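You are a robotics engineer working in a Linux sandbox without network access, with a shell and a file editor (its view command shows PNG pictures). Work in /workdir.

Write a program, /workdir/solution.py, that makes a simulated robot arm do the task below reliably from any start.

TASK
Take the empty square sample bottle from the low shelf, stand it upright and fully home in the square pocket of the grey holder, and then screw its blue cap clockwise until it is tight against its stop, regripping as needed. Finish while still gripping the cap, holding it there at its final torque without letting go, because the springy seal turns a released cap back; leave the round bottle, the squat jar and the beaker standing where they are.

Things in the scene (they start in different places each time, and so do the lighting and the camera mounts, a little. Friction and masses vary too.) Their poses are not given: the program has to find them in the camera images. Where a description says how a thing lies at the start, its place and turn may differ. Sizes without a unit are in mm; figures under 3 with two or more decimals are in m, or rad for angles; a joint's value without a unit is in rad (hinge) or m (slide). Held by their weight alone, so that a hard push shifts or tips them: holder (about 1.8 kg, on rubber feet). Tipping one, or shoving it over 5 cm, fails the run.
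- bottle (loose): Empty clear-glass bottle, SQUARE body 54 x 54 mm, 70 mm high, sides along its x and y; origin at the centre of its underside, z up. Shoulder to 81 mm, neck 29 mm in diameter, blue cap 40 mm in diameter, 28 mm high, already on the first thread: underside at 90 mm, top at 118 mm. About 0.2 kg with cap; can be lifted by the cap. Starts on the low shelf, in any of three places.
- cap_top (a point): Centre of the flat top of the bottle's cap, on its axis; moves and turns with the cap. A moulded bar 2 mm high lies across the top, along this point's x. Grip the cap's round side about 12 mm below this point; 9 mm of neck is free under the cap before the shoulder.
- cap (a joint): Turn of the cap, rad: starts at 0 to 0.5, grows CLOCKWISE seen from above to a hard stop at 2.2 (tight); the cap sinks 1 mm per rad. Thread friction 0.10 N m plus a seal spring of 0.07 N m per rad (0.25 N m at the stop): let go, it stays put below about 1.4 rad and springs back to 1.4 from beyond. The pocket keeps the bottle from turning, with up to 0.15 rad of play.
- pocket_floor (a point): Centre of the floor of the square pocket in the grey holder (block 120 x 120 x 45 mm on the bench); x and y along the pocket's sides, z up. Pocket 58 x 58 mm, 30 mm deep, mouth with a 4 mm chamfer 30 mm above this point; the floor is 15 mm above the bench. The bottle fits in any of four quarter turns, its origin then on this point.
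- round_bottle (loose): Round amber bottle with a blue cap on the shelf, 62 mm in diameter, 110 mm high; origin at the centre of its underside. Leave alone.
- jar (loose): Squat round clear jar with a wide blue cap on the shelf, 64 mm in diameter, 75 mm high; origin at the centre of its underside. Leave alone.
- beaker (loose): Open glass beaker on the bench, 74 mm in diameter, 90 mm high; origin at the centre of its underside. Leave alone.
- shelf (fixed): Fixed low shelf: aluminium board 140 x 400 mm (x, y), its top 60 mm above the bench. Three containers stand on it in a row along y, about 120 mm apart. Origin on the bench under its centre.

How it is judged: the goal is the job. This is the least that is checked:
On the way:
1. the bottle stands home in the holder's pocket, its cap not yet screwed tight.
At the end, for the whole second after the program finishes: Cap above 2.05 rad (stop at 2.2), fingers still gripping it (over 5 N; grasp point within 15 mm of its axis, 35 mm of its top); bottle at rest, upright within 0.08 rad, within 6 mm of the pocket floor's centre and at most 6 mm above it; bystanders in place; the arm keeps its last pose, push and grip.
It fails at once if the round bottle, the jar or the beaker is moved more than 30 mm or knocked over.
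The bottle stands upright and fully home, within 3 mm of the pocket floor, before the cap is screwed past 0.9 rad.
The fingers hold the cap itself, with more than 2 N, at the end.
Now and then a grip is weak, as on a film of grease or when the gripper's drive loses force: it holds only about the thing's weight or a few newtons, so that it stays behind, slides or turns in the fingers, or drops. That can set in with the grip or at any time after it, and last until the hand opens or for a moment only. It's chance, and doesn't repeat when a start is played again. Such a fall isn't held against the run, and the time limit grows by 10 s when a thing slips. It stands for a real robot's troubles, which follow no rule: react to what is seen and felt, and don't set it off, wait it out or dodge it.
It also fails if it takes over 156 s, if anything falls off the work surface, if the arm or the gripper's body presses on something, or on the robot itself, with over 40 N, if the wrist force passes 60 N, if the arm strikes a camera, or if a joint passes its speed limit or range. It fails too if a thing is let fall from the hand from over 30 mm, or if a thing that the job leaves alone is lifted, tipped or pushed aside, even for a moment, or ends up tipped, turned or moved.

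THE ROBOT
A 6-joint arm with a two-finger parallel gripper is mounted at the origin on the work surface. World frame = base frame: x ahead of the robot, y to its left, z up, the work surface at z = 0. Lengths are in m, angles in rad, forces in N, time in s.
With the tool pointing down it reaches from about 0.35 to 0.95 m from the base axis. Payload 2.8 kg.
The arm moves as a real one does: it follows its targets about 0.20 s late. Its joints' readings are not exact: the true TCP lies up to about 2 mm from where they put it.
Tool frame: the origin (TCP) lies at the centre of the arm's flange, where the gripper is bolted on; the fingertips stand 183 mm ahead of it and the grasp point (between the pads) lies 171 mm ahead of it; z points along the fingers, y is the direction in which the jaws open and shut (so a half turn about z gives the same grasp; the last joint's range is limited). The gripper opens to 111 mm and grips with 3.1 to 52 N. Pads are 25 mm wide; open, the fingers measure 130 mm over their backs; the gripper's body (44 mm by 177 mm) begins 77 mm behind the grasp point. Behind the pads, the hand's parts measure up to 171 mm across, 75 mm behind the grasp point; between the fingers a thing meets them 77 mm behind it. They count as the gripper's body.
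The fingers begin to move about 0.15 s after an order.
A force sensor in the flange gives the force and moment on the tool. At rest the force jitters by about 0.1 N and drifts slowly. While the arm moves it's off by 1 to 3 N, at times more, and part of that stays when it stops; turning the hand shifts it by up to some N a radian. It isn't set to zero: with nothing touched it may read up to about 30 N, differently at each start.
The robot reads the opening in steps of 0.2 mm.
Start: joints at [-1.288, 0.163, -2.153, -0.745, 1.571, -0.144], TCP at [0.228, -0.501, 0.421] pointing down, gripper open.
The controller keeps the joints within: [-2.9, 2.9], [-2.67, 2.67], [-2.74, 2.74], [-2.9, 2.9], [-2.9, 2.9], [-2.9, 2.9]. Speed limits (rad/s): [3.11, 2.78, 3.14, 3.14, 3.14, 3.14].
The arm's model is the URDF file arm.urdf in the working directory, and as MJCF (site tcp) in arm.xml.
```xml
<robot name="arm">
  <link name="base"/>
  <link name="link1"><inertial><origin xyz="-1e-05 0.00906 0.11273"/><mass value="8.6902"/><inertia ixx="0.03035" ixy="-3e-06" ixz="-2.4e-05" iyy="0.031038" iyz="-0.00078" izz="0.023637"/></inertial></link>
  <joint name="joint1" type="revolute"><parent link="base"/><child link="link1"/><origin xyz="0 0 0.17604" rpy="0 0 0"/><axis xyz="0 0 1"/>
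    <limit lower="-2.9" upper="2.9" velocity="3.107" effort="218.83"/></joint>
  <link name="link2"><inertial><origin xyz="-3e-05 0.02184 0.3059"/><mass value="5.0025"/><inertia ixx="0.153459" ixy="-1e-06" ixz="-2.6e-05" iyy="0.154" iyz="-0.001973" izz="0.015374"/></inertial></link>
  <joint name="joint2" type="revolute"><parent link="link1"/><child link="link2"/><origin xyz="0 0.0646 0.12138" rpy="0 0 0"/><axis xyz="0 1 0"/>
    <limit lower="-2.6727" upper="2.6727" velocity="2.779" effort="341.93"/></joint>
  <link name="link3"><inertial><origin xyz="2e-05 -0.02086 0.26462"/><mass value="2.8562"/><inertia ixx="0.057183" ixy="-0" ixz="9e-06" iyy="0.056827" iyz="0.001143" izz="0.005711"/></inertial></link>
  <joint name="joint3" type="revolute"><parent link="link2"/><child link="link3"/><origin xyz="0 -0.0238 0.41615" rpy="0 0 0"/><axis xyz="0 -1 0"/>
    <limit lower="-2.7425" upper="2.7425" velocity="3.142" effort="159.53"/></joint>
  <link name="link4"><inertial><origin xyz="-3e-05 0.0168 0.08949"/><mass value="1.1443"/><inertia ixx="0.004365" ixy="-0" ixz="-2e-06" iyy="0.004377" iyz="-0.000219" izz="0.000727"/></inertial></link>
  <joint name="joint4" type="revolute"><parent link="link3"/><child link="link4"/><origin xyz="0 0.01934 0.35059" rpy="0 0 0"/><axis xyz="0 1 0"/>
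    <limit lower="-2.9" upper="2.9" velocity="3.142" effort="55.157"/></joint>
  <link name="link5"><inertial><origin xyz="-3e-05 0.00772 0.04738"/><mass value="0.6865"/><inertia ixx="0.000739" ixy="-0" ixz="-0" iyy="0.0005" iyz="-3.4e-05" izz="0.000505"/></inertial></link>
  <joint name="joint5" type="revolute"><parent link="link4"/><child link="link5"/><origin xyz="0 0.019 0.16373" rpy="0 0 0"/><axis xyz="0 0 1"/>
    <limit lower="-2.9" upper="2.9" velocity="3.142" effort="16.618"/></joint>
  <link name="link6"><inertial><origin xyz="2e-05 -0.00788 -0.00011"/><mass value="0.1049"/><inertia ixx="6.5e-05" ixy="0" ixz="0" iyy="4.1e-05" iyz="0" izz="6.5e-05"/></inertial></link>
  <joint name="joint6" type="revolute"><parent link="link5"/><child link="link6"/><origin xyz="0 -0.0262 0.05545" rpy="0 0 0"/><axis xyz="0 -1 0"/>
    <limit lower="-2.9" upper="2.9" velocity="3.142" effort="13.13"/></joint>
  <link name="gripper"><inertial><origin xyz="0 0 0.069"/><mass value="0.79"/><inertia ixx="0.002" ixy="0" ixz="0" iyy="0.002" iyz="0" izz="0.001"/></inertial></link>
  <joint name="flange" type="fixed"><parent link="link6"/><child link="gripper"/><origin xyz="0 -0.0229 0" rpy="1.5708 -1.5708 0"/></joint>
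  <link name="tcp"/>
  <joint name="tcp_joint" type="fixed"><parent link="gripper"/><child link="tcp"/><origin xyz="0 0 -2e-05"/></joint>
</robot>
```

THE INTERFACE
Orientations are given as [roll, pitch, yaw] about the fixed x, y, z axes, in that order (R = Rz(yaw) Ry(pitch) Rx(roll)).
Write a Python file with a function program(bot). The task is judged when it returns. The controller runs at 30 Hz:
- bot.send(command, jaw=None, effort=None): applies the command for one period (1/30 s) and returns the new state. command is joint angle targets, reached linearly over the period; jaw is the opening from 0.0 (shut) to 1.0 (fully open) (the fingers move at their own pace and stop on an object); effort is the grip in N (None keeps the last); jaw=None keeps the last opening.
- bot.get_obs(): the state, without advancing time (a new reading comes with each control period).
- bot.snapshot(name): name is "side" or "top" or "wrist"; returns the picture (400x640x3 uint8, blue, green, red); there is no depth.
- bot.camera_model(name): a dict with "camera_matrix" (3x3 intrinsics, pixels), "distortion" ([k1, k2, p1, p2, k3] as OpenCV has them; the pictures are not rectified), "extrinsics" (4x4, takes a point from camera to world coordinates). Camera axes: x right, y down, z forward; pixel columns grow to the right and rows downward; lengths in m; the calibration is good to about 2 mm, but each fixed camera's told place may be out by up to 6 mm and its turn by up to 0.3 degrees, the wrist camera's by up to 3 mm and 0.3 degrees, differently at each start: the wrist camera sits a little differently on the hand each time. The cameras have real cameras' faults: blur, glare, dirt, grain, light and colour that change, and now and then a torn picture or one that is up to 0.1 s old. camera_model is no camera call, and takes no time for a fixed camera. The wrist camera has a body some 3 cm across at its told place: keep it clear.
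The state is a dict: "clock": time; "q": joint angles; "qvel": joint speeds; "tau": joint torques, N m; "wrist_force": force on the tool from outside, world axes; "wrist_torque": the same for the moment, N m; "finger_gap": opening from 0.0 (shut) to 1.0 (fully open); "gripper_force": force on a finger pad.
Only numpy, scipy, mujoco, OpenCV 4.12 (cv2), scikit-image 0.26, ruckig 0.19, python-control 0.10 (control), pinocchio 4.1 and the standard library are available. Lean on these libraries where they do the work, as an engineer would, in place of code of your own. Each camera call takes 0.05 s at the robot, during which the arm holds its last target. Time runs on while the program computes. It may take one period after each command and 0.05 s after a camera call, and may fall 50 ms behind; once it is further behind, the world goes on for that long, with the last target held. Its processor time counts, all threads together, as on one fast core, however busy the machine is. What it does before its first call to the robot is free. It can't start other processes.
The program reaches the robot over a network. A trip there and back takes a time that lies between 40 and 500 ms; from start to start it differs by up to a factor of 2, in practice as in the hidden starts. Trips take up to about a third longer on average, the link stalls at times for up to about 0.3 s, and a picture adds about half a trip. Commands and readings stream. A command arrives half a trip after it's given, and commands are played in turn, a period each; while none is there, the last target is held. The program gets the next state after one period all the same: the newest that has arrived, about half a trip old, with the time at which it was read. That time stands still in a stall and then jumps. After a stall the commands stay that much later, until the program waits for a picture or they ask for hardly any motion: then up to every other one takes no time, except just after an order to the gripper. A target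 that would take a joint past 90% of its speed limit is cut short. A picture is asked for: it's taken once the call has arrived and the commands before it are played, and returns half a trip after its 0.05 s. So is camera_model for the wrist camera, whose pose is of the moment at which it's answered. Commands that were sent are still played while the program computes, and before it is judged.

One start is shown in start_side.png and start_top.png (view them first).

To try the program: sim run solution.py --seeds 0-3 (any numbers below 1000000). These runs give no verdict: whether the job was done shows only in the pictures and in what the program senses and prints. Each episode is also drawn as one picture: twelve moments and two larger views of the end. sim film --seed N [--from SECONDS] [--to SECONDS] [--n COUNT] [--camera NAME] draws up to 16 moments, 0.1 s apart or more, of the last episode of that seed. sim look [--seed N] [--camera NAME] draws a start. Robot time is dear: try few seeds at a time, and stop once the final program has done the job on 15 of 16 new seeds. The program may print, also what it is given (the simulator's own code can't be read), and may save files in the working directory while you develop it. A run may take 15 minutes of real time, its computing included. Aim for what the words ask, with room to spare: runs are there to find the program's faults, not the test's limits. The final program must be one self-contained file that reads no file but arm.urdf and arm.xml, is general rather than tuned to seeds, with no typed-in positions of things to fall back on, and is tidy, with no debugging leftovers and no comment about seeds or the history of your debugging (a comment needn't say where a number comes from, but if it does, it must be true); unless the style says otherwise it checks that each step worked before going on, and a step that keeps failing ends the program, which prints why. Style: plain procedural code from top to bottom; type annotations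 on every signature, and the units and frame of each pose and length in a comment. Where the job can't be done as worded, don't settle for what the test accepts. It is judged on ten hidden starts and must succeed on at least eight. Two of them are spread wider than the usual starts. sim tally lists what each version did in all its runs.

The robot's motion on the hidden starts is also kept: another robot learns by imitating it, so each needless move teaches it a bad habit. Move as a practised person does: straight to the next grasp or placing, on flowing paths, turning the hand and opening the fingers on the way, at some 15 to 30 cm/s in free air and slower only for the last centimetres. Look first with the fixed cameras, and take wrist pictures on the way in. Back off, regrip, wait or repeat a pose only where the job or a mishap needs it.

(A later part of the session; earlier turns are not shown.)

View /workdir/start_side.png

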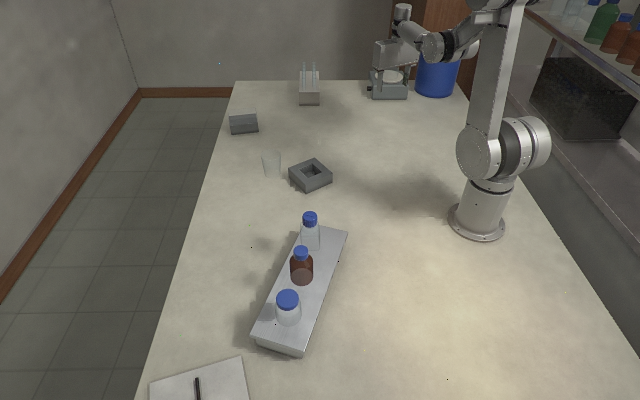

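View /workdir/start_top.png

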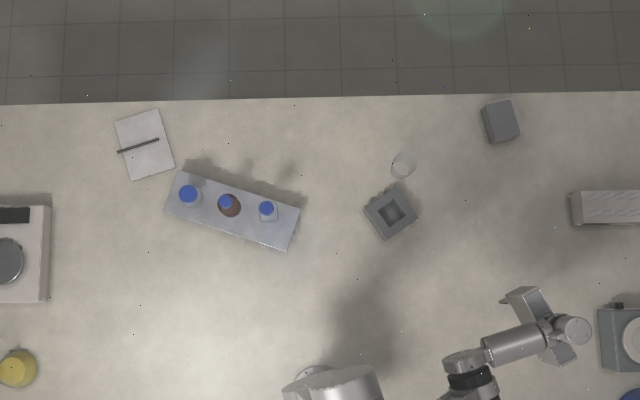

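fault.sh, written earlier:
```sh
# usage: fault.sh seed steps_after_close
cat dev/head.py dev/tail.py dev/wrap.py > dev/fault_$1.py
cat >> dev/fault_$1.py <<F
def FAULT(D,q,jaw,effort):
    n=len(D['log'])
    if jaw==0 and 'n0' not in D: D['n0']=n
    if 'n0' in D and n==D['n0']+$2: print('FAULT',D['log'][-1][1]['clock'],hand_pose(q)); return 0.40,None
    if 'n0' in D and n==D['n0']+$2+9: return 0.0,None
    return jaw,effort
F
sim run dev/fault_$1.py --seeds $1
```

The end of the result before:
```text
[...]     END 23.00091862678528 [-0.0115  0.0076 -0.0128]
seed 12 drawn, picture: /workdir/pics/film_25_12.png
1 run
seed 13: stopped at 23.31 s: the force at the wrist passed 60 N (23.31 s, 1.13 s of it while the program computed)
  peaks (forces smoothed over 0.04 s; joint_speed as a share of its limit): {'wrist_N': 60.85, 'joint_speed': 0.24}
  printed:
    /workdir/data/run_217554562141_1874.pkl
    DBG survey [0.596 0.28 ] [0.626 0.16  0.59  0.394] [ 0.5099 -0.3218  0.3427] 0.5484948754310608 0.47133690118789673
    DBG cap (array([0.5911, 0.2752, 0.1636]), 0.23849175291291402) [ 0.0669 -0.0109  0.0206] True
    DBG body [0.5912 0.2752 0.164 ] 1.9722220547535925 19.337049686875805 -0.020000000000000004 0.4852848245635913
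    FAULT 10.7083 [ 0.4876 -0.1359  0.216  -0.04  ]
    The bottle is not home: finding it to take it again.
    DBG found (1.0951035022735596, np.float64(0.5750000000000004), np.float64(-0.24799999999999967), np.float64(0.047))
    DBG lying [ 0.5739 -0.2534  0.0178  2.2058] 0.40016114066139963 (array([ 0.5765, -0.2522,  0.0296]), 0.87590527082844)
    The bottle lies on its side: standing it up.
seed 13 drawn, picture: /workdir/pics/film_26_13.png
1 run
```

```bash
cd /workdir; p=$(sim film --seed 13 --from 18 --to 23.3 --n 6 --camera wrist | grep -o '/workdir.*png'); cp $p pics/f.png; python3 dev/show.py data/run_217527823691_2980.pkl
```

View /workdir/pics/f.png

View /workdir/pics/p.png

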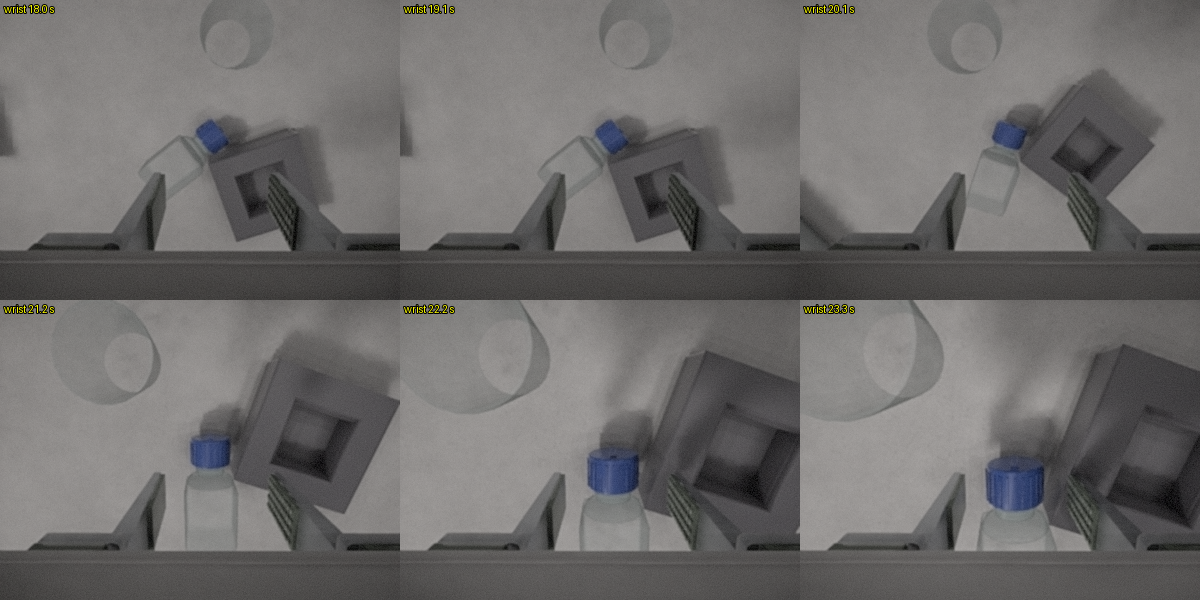

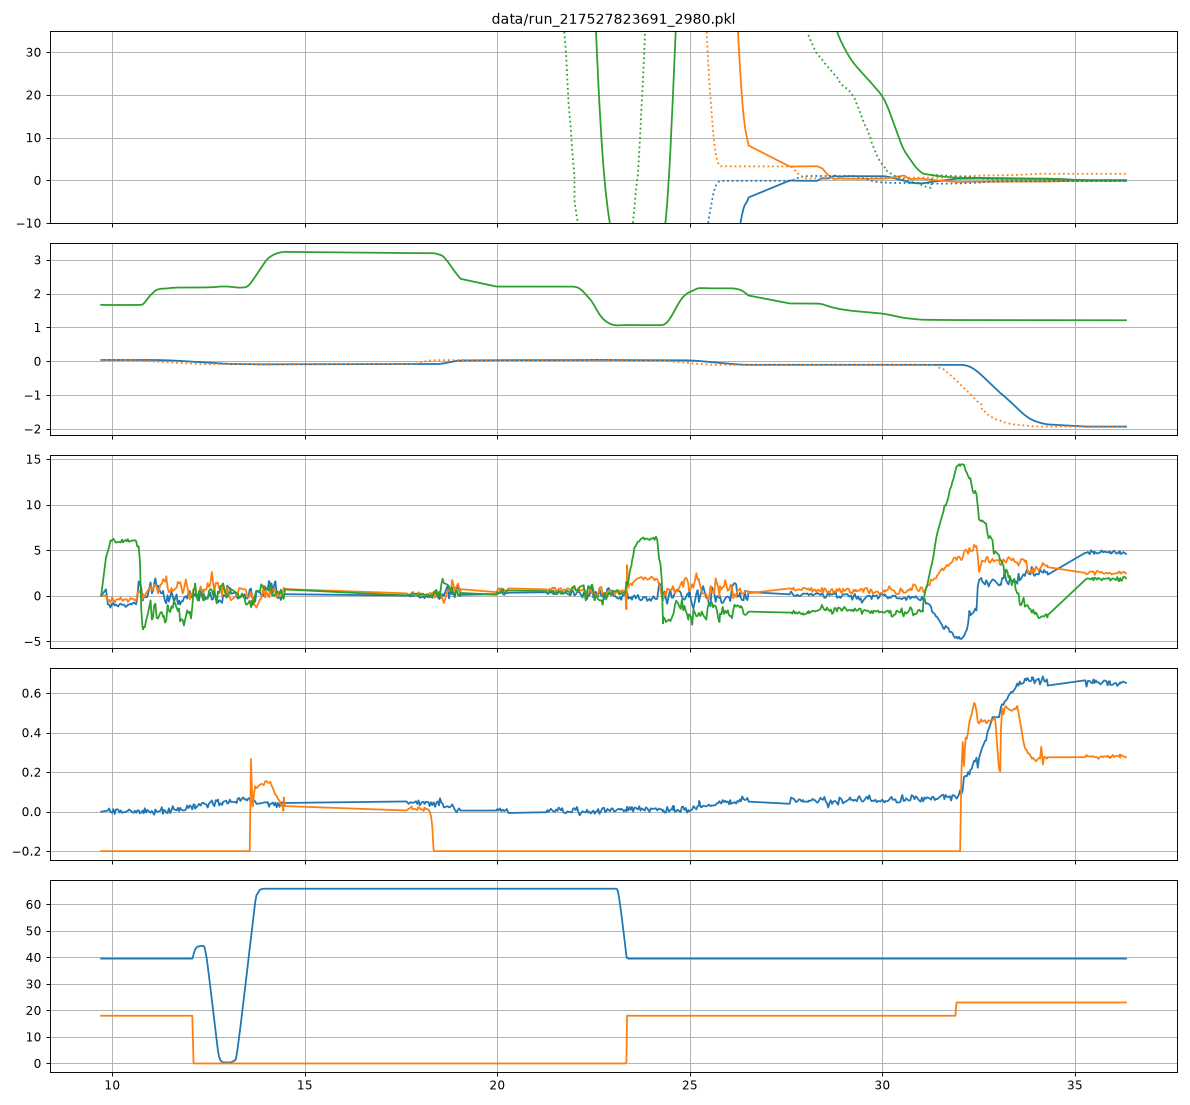

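```bash
cd /workdir; python3 - <<'E'
def rep(a,b):
    global t
    assert a in t,a
    t=t.replace(a,b)
def sub(a,b,new):
    global t
    i=t.index(a);j=t.index(b,i);t=t[:i]+new+t[j:]
t=open('dev/tail.py').read()
sub("def screw(","def read_turn",'''def screw(arm: Arm, axis: Array, turn: float, free: Array) -> float | None:
    """Turn the cap, now at `turn` (rad), clockwise about the upright axis at [x, y] (m, world
    frame), following the thread down. Gives the torque read (N m) just before the stop, or None if
    no stop was felt. The reading drifts as the hand turns, so only steps in it count."""
    start, lever = arm["pose"], np.r_[arm["pose"][:2] - axis, 0.0]
    expected = CAP_STOP + POCKET_PLAY - turn
    most = min(expected + 0.35, MODEL.upperPositionLimit[5] - 0.05 - arm["joints"][5])
    travel, rate, give = 0.0, 0.0, np.zeros(3)  # rad, rad/s, and m in world axes
    readings = {}  # by time: the hand's turn (rad) and the torque (N m)
    while travel < most and has_cap(arm) and arm["state"]["gripper_force"] > 0.4 * CARRY_GRIP:
        rate = min(rate + 2.5 * PERIOD, float(np.clip(3.0 * (expected - travel), 0.1, 1.1)))
        travel += rate * PERIOD
        force = load(arm, free)[:3] - [0, 0, PUSH]
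        force -= np.clip(force, [-7, -7, -2], [7, 7, 4])  # N that need no giving way
        give += np.clip(8e-5 * force, -0.002, 0.002) * PERIOD
        place = np.r_[axis, start[2] - THREAD_PITCH * travel] + give
        step(arm, np.r_[place + rotation(-travel) @ lever, start[3] - travel])

        turned = wrap(start[3] - hand_pose(arm["state"]["q"])[3], 2 * np.pi)
        readings[arm["state"]["clock"]] = turned, load(arm, free)[5]
        angles, torques = np.array(list(readings.values())).T
        earlier = torques[angles < turned - 0.1][-4:]
        if len(earlier) and turned > min(0.4, expected):  # past the step as the thread takes hold
            rise = np.median(torques[-3:]) - np.median(earlier)
            if rise > 0.17:
                print("DBG screw", travel, turned, expected, np.median(earlier), give)
                return float(np.median(earlier))
            if rise < -0.09:
                break
    print("DBG screw failed", travel, expected, arm["state"]["gripper_force"])
    return None


''')
sub("        drift = screw(","    raise RuntimeError(\"the cap does not come",'''        before_stop = screw(arm, seat[:2], turn, free)
        if before_stop is None:
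            continue
        seen_tight = read_turn(arm, seat) > CAP_STOP
        pressing = load(arm, free)[5] - before_stop  # N m
        if seen_tight and pressing > 0.08 and has_cap(arm):
            print(f"The cap is tight and held against its stop with {pressing:.2f} N m to spare.")
            return
''')
rep('''            needed = CAP_STOP - min(turn, 1.2) + 0.5  # rad of the last joint's range
''','''            needed = CAP_STOP - min(read_turn(arm, seat), 1.2) + 0.6  # rad of the last joint's range
''')
rep('''    if move(arm, [above, raised(above, -0.02), pinch],
            lambda heights: np.interp(heights, [0.08, 0.14], [0.025, 0.15]),''','''    order_jaws(arm, 2 * CAP_RADIUS + 0.012)
    if move(arm, [above, raised(above, -0.02), pinch],  # slowly where shelf or holder could be met
            lambda heights: np.interp(heights, [0.075, 0.14], [0.007, 0.15]),''')
open('dev/tail.py','w').write(t)
E
bash dev/fault.sh 13 80
```

```text
seed 13: ran (30.25 s, 1.13 s of it while the program computed)
  peaks (forces smoothed over 0.04 s; joint_speed as a share of its limit): {'wrist_N': 59.24, 'joint_speed': 0.6}
  printed:
    /workdir/data/run_217757324773_1874.pkl
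    DBG survey [0.596 0.28 ] [0.626 0.16  0.59  0.394] [ 0.5099 -0.3218  0.3427] 0.5484948754310608 0.47133690118789673
    DBG cap (array([0.5909, 0.2751, 0.1635]), 0.3042779084954219) [ 0.0669 -0.0109  0.0206] True
    DBG body [0.5911 0.2751 0.164 ] 1.9722220547535925 26.987238355624864 -0.020000000000000004 0.4757714693384392
    FAULT 10.4333 [ 0.4825 -0.0428  0.216  -0.0342]
    The bottle is not home: finding it to take it again.
    DBG found (1.6184629201889038, np.float64(0.34700000000000014), np.float64(-0.15499999999999958), np.float64(0.047))
    DBG lying [ 0.3413 -0.1621  0.0122  0.5793] 0.3495651256985113 (array([ 0.3477, -0.1606,  0.0363]), 0.9484344392064941)
    The bottle lies on its side: standing it up.
    Stopped: something is in the way of the fallen bottle's cap.
    END 0.0 [-0.0142 -0.0417 -0.0327]
seed 13 drawn, picture: /workdir/pics/film_27_13.png
1 run
```

```bash
cd /workdir; python3 dev/show.py data/run_217757324773_1874.pkl
```

View /workdir/pics/film_27_13.png

View /workdir/pics/p.png

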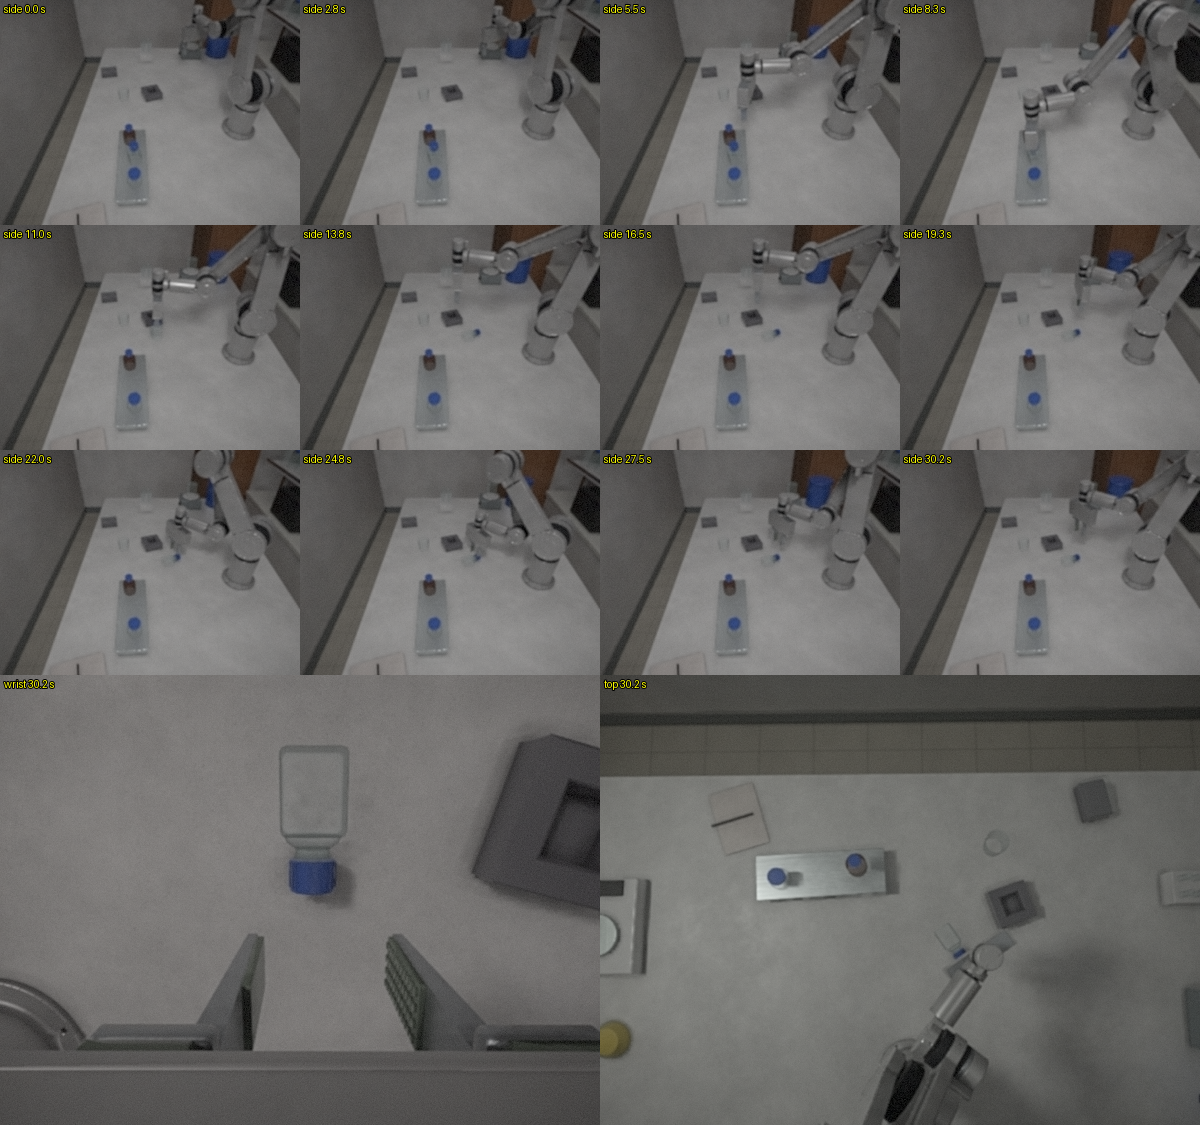

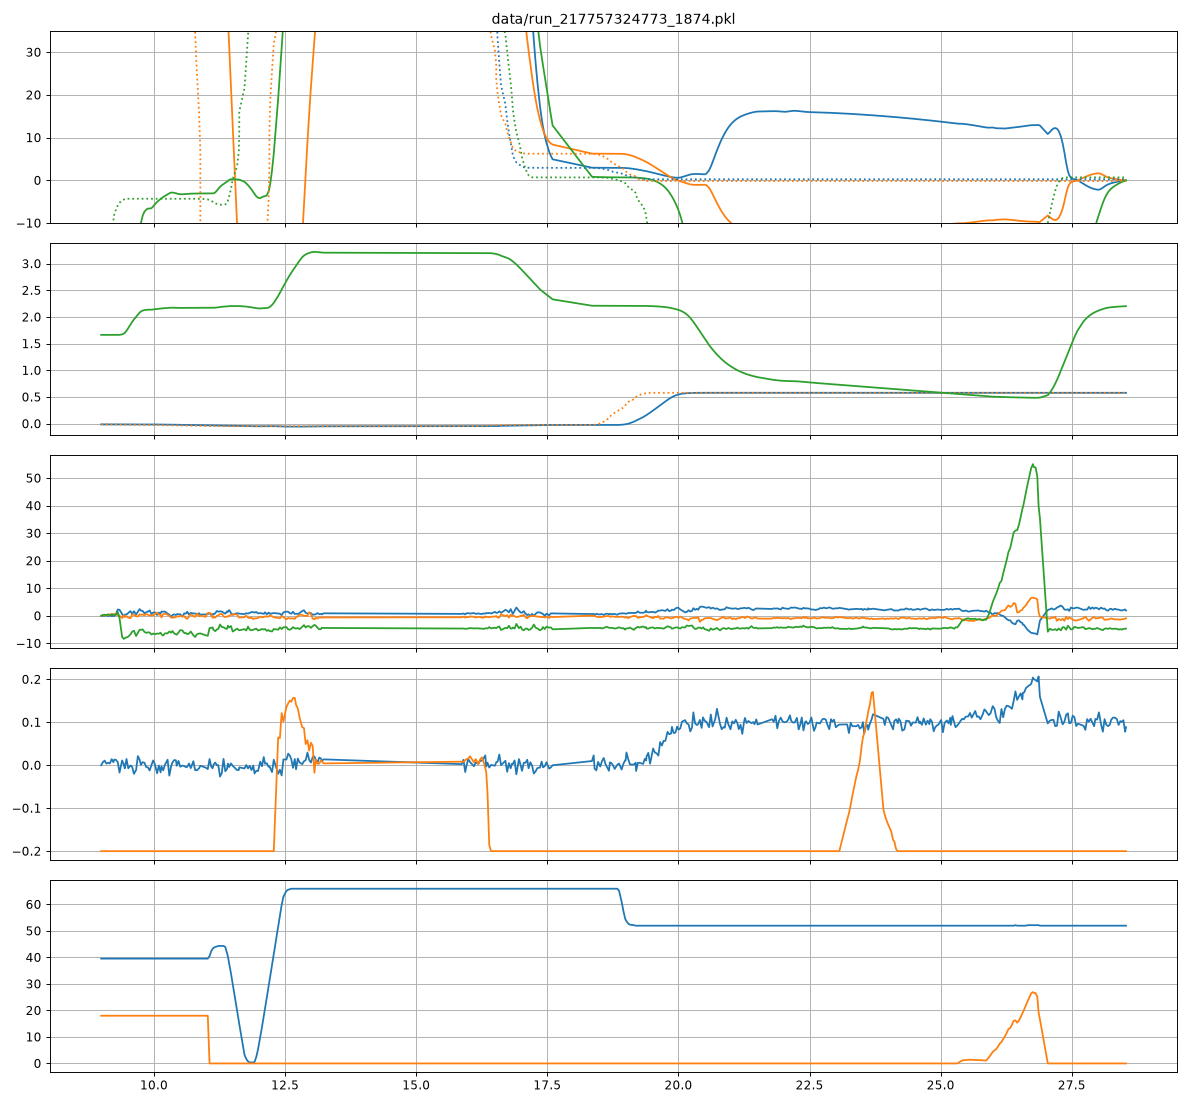

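```bash
cd /workdir; cat > dev/t11.py <<'E'
from load import *
for z in (.022,.06,.106,.121,.166,.22,.3):
    q=Q0.copy()
    for r in np.arange(.55,.25,-.002):
        q=solve_joints(np.array([r*np.cos(-1),r*np.sin(-1),z,-1]),q)
        if np.any(abs(q)>MODEL.upperPositionLimit-.003):print(z,round(r,3),q);break
for fn in sorted(glob.glob('data/run_*')):
    D=pickle.load(open(fn,'rb'));print(abs(np.array([l[0] for l in D['log']])).max(0))
E
python3 dev/t11.py
```

```text
0.022 0.382 [-1.2087  0.9445 -2.745  -2.1188  1.5708 -0.2087]
0.06 0.392 [-1.2033  0.7036 -2.7406 -1.8735  1.5708 -0.2033]
0.106 0.39 [-1.2043  0.4249 -2.7419 -1.5961  1.5708 -0.2043]
0.121 0.386 [-1.2065  0.3316 -2.7439 -1.5047  1.5708 -0.2065]
0.166 0.368 [-1.2167  0.0346 -2.7399 -1.2038  1.5708 -0.2168]
0.22 0.314 [-1.2548 -0.4366 -2.7399 -0.7325  1.5708 -0.2548]
[1.2881 0.448  2.6086 1.2654 1.5708 1.3737]
[1.2882 0.3795 2.5821 1.3909 1.5708 1.9299]
[1.2881 0.4385 2.4034 1.2686 1.5708 1.6783]
[1.2881 0.5407 2.4394 1.113  1.5708 1.3246]
[1.2881 0.5313 2.503  1.336  1.5708 1.7283]
[1.2881 0.3555 2.6073 1.0741 1.5708 1.3653]
[1.2881 0.5313 2.5008 1.3336 1.5708 1.7797]
[1.2881 0.5849 2.4032 1.1726 1.5708 1.3801]
[1.2881 0.6199 2.639  1.4979 1.5708 1.2952]
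[1.2881 0.5212 2.4428 0.9043 1.5708 0.6397]
[1.2881 0.8346 2.7783 2.0307 1.5708 1.2273]
```

```bash
cd /workdir; python3 - <<'E'
def rep(a,b):
    global t
    assert a in t,a
    t=t.replace(a,b)
t=open('dev/head.py').read()
rep("NEAREST_REACH = 0.35  # m from the base's axis with the fingers pointing down","NEAREST_REACH = 0.39  # m from the base's axis at which the elbow's limit is met, low over the bench")
rep("        if np.abs(error).max() < 1e-6:\n","        if np.abs(error).max() < 1e-6 and np.all(np.abs(joints) < MODEL.upperPositionLimit + 0.01):\n")
rep("        step = np.linalg.solve","        change = np.linalg.solve");rep("joints + step * min(1.0, 0.4 / np.abs(step).max())","joints + change * 0.4 / max(0.4, np.abs(change).max())")
open('dev/head.py','w').write(t)
t=open('dev/tail.py').read()
rep("[0.007, 0.15]","[0.006, 0.15]");rep("load(arm, free)[2] > 8.0","load(arm, free)[2] > 5.0")
open('dev/tail.py','w').write(t)
E
bash dev/fault.sh 14 68 & bash dev/fault.sh 27 84 > /tmp/o; wait; cat /tmp/o
```

```text
seed 14: ran (58.09 s, 1.22 s of it while the program computed)
  peaks (forces smoothed over 0.04 s; joint_speed as a share of its limit): {'wrist_N': 15.92, 'joint_speed': 0.35}
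  printed:
    /workdir/data/run_219202477624_4367.pkl
    DBG survey [0.65  0.187] [0.644 0.406 0.653 0.286] [ 0.5685 -0.3198  0.4673] 0.575421929359436 0.5311501026153564
    DBG cap (array([0.6521, 0.1809, 0.1651]), 0.2924815998807162) [ 0.0682 -0.01    0.0197] True
    DBG body [0.6517 0.1808 0.164 ] 0.3141592653589793 84.70544104427991 0.1 0.2890987841775259
    FAULT 10.625 [ 0.6214 -0.0103  0.216   0.0578]
    The bottle is not home: finding it to take it again.
    DBG found (1.5444663763046265, np.float64(0.47900000000000026), np.float64(-0.09499999999999953), np.float64(0.047))
    DBG lying [ 0.4761 -0.1039  0.0165  0.4345] 0.3942012308216256 (array([ 0.4831, -0.1018,  0.0434]), 0.867558875477596)
    The bottle lies on its side: standing it up.
    DBG cap (array([ 0.6153, -0.0434,  0.1034]), 0.381188179573261) [ 0.0682 -0.01    0.0197] True
    DBG body [ 0.6154 -0.0433  0.104 ] 0.33161255787892263 100.23793993187668 0.07999999999999999 0.5562448420897281
    DBG over [0.001  0.0011 0.0013] 0.5207785398513387 [-0.0035  0.0022  0.    ] 0.4427798481982762
    DBG short 0.001192763579410061
    The bottle is home in the pocket.
    DBG screw 2.305934370651496 2.223648809536434 2.1950000000000003 0.41756628870094925 [0.0001 0.     0.0003]
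    DBG final [-0.0001 -0.0012  0.0026] 0.7771318575433668 2.3697576602721178 28.097711130237222
    The cap is tight and held against its stop with 0.30 N m to spare.
    END 23.00210952758789 [-0.0074 -0.0149  0.0202]
seed 14 drawn, picture: /workdir/pics/film_29_14.png
1 run
seed 27: ran (63.42 s, 2.9 s of it while the program computed)
  peaks (forces smoothed over 0.04 s; joint_speed as a share of its limit): {'wrist_N': 5.53, 'joint_speed': 0.33}
  printed:
    /workdir/data/run_219202459619_1938.pkl
    DBG survey [0.488 0.175] [0.494 0.277 0.449 0.04 ] [ 0.5535 -0.2862  0.1746] 0.5525299906730652 0.544045627117157
    DBG cap (array([0.4827, 0.1772, 0.1658]), 0.2130138755953226) [ 0.0662 -0.0112  0.0181] True
    DBG body [0.4821 0.1771 0.164 ] 2.426007660272118 93.43690499333928 0.30000000000000004 0.3059794075741363
    FAULT 10.6667 [ 0.5731 -0.1204  0.216   0.4645]
    The bottle is not home: finding it to take it again.
    DBG found (1.2201439142227173, np.float64(0.5960000000000003), np.float64(-0.22999999999999965), np.float64(0.087))
    DBG lying [ 0.5984 -0.2205  0.1089 -0.1984] 1.408311269912275 (array([ 0.6015, -0.2203,  0.1181]), 1.3078004252329265)
    DBG cap (array([ 0.6022, -0.2201,  0.1199]), 1.274066267770877) [ 0.0662 -0.0112  0.0181] True
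    DBG body [ 0.5985 -0.2205  0.104 ] 2.7576202181510405 7.018089255838563 0.4 0.10297714595338184
    DBG cap (array([ 0.5989, -0.2171,  0.1116]), 0.8896684301193716) [ 0.0662 -0.0112  0.0181] True
    DBG body [ 0.5973 -0.2183  0.104 ] 0.0 13.955219304374506 0.44000000000000006 0.0926024463990289
    DBG cap (array([ 0.5965, -0.2181,  0.1051]), 0.9272365116962504) [ 0.0662 -0.0112  0.0181] True
    DBG body [ 0.5963 -0.2184  0.104 ] 0.017453292519943295 15.386211764302073 0.19999999999999998 0.12554661215893637
    The bottle is not home: finding it to take it again.
    DBG found (1.407774806022644, np.float64(0.5930000000000004), np.float64(-0.21499999999999964), np.float64(0.107))
    DBG lying [ 0.5977 -0.2204  0.107  -0.0714] 1.6139588478577735 (array([ 0.6002, -0.2193,  0.1156]), 1.0631000830253754)
    DBG cap (array([ 0.5998, -0.2192,  0.1149]), 1.0126294973623828) [ 0.0662 -0.0112  0.0181] True
    DBG body [ 0.5973 -0.2201  0.104 ] 3.0892327760299634 13.349981924223163 0.26 0.06440912467378315
    DBG cap (array([ 0.5964, -0.2189,  0.1039]), 0.8563355749581678) [ 0.0662 -0.0112  0.0181] True
    DBG body [ 0.5964 -0.2189  0.104 ] 3.12413936106985 10.874952101996357 0.6 0.07730152225835803
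    DBG cap (array([ 0.5953, -0.2191,  0.1012]), 1.1529455122354477) [ 0.0662 -0.0112  0.0181] True
    DBG body [ 0.5957 -0.2182  0.104 ] 0.10471975511965978 15.399534639566342 0.1 0.12396242856561351
    The bottle is not home: finding it to take it again.
    DBG found (1.3897473812103271, np.float64(0.5930000000000004), np.float64(-0.21499999999999964), np.float64(0.107))
    DBG lying [ 0.5963 -0.2206  0.1051 -0.1784] 1.6174813650195858 (array([ 0.5985, -0.2194,  0.1128]), 0.9648576294612585)
    DBG cap (array([ 0.5986, -0.2196,  0.1124]), 0.8568946203588439) [ 0.0662 -0.0112  0.0181] True
    DBG body [ 0.5967 -0.2203  0.104 ] 3.01941960595019 17.23927527427432 0.31999999999999995 0.10182444784534893
    DBG cap (array([ 0.5948, -0.2194,  0.1005]), 0.7989106854074919) [ 0.0662 -0.0112  0.0181] True
    DBG body [ 0.5956 -0.2187  0.104 ] 0.017453292519943295 10.072608213868467 0.22 0.04532526067866974
    DBG cap (array([ 0.5963, -0.2127,  0.1251]), 1.0406003646628932) [ 0.0662 -0.0112  0.0181] True
    Stopped: the bottle could not be seated in four tries.
    END 0.0 [-0.0075  0.0094 -0.0096]
seed 27 drawn, picture: /workdir/pics/film_28_27.png
1 run
```

View /workdir/pics/film_28_27.png

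```bash
cd /workdir; p=$(sim film --seed 14 --from 29 --to 37 --n 9 --camera wrist | grep -o '/workdir.*png'); cp $p pics/f.png
```

View /workdir/pics/f.png

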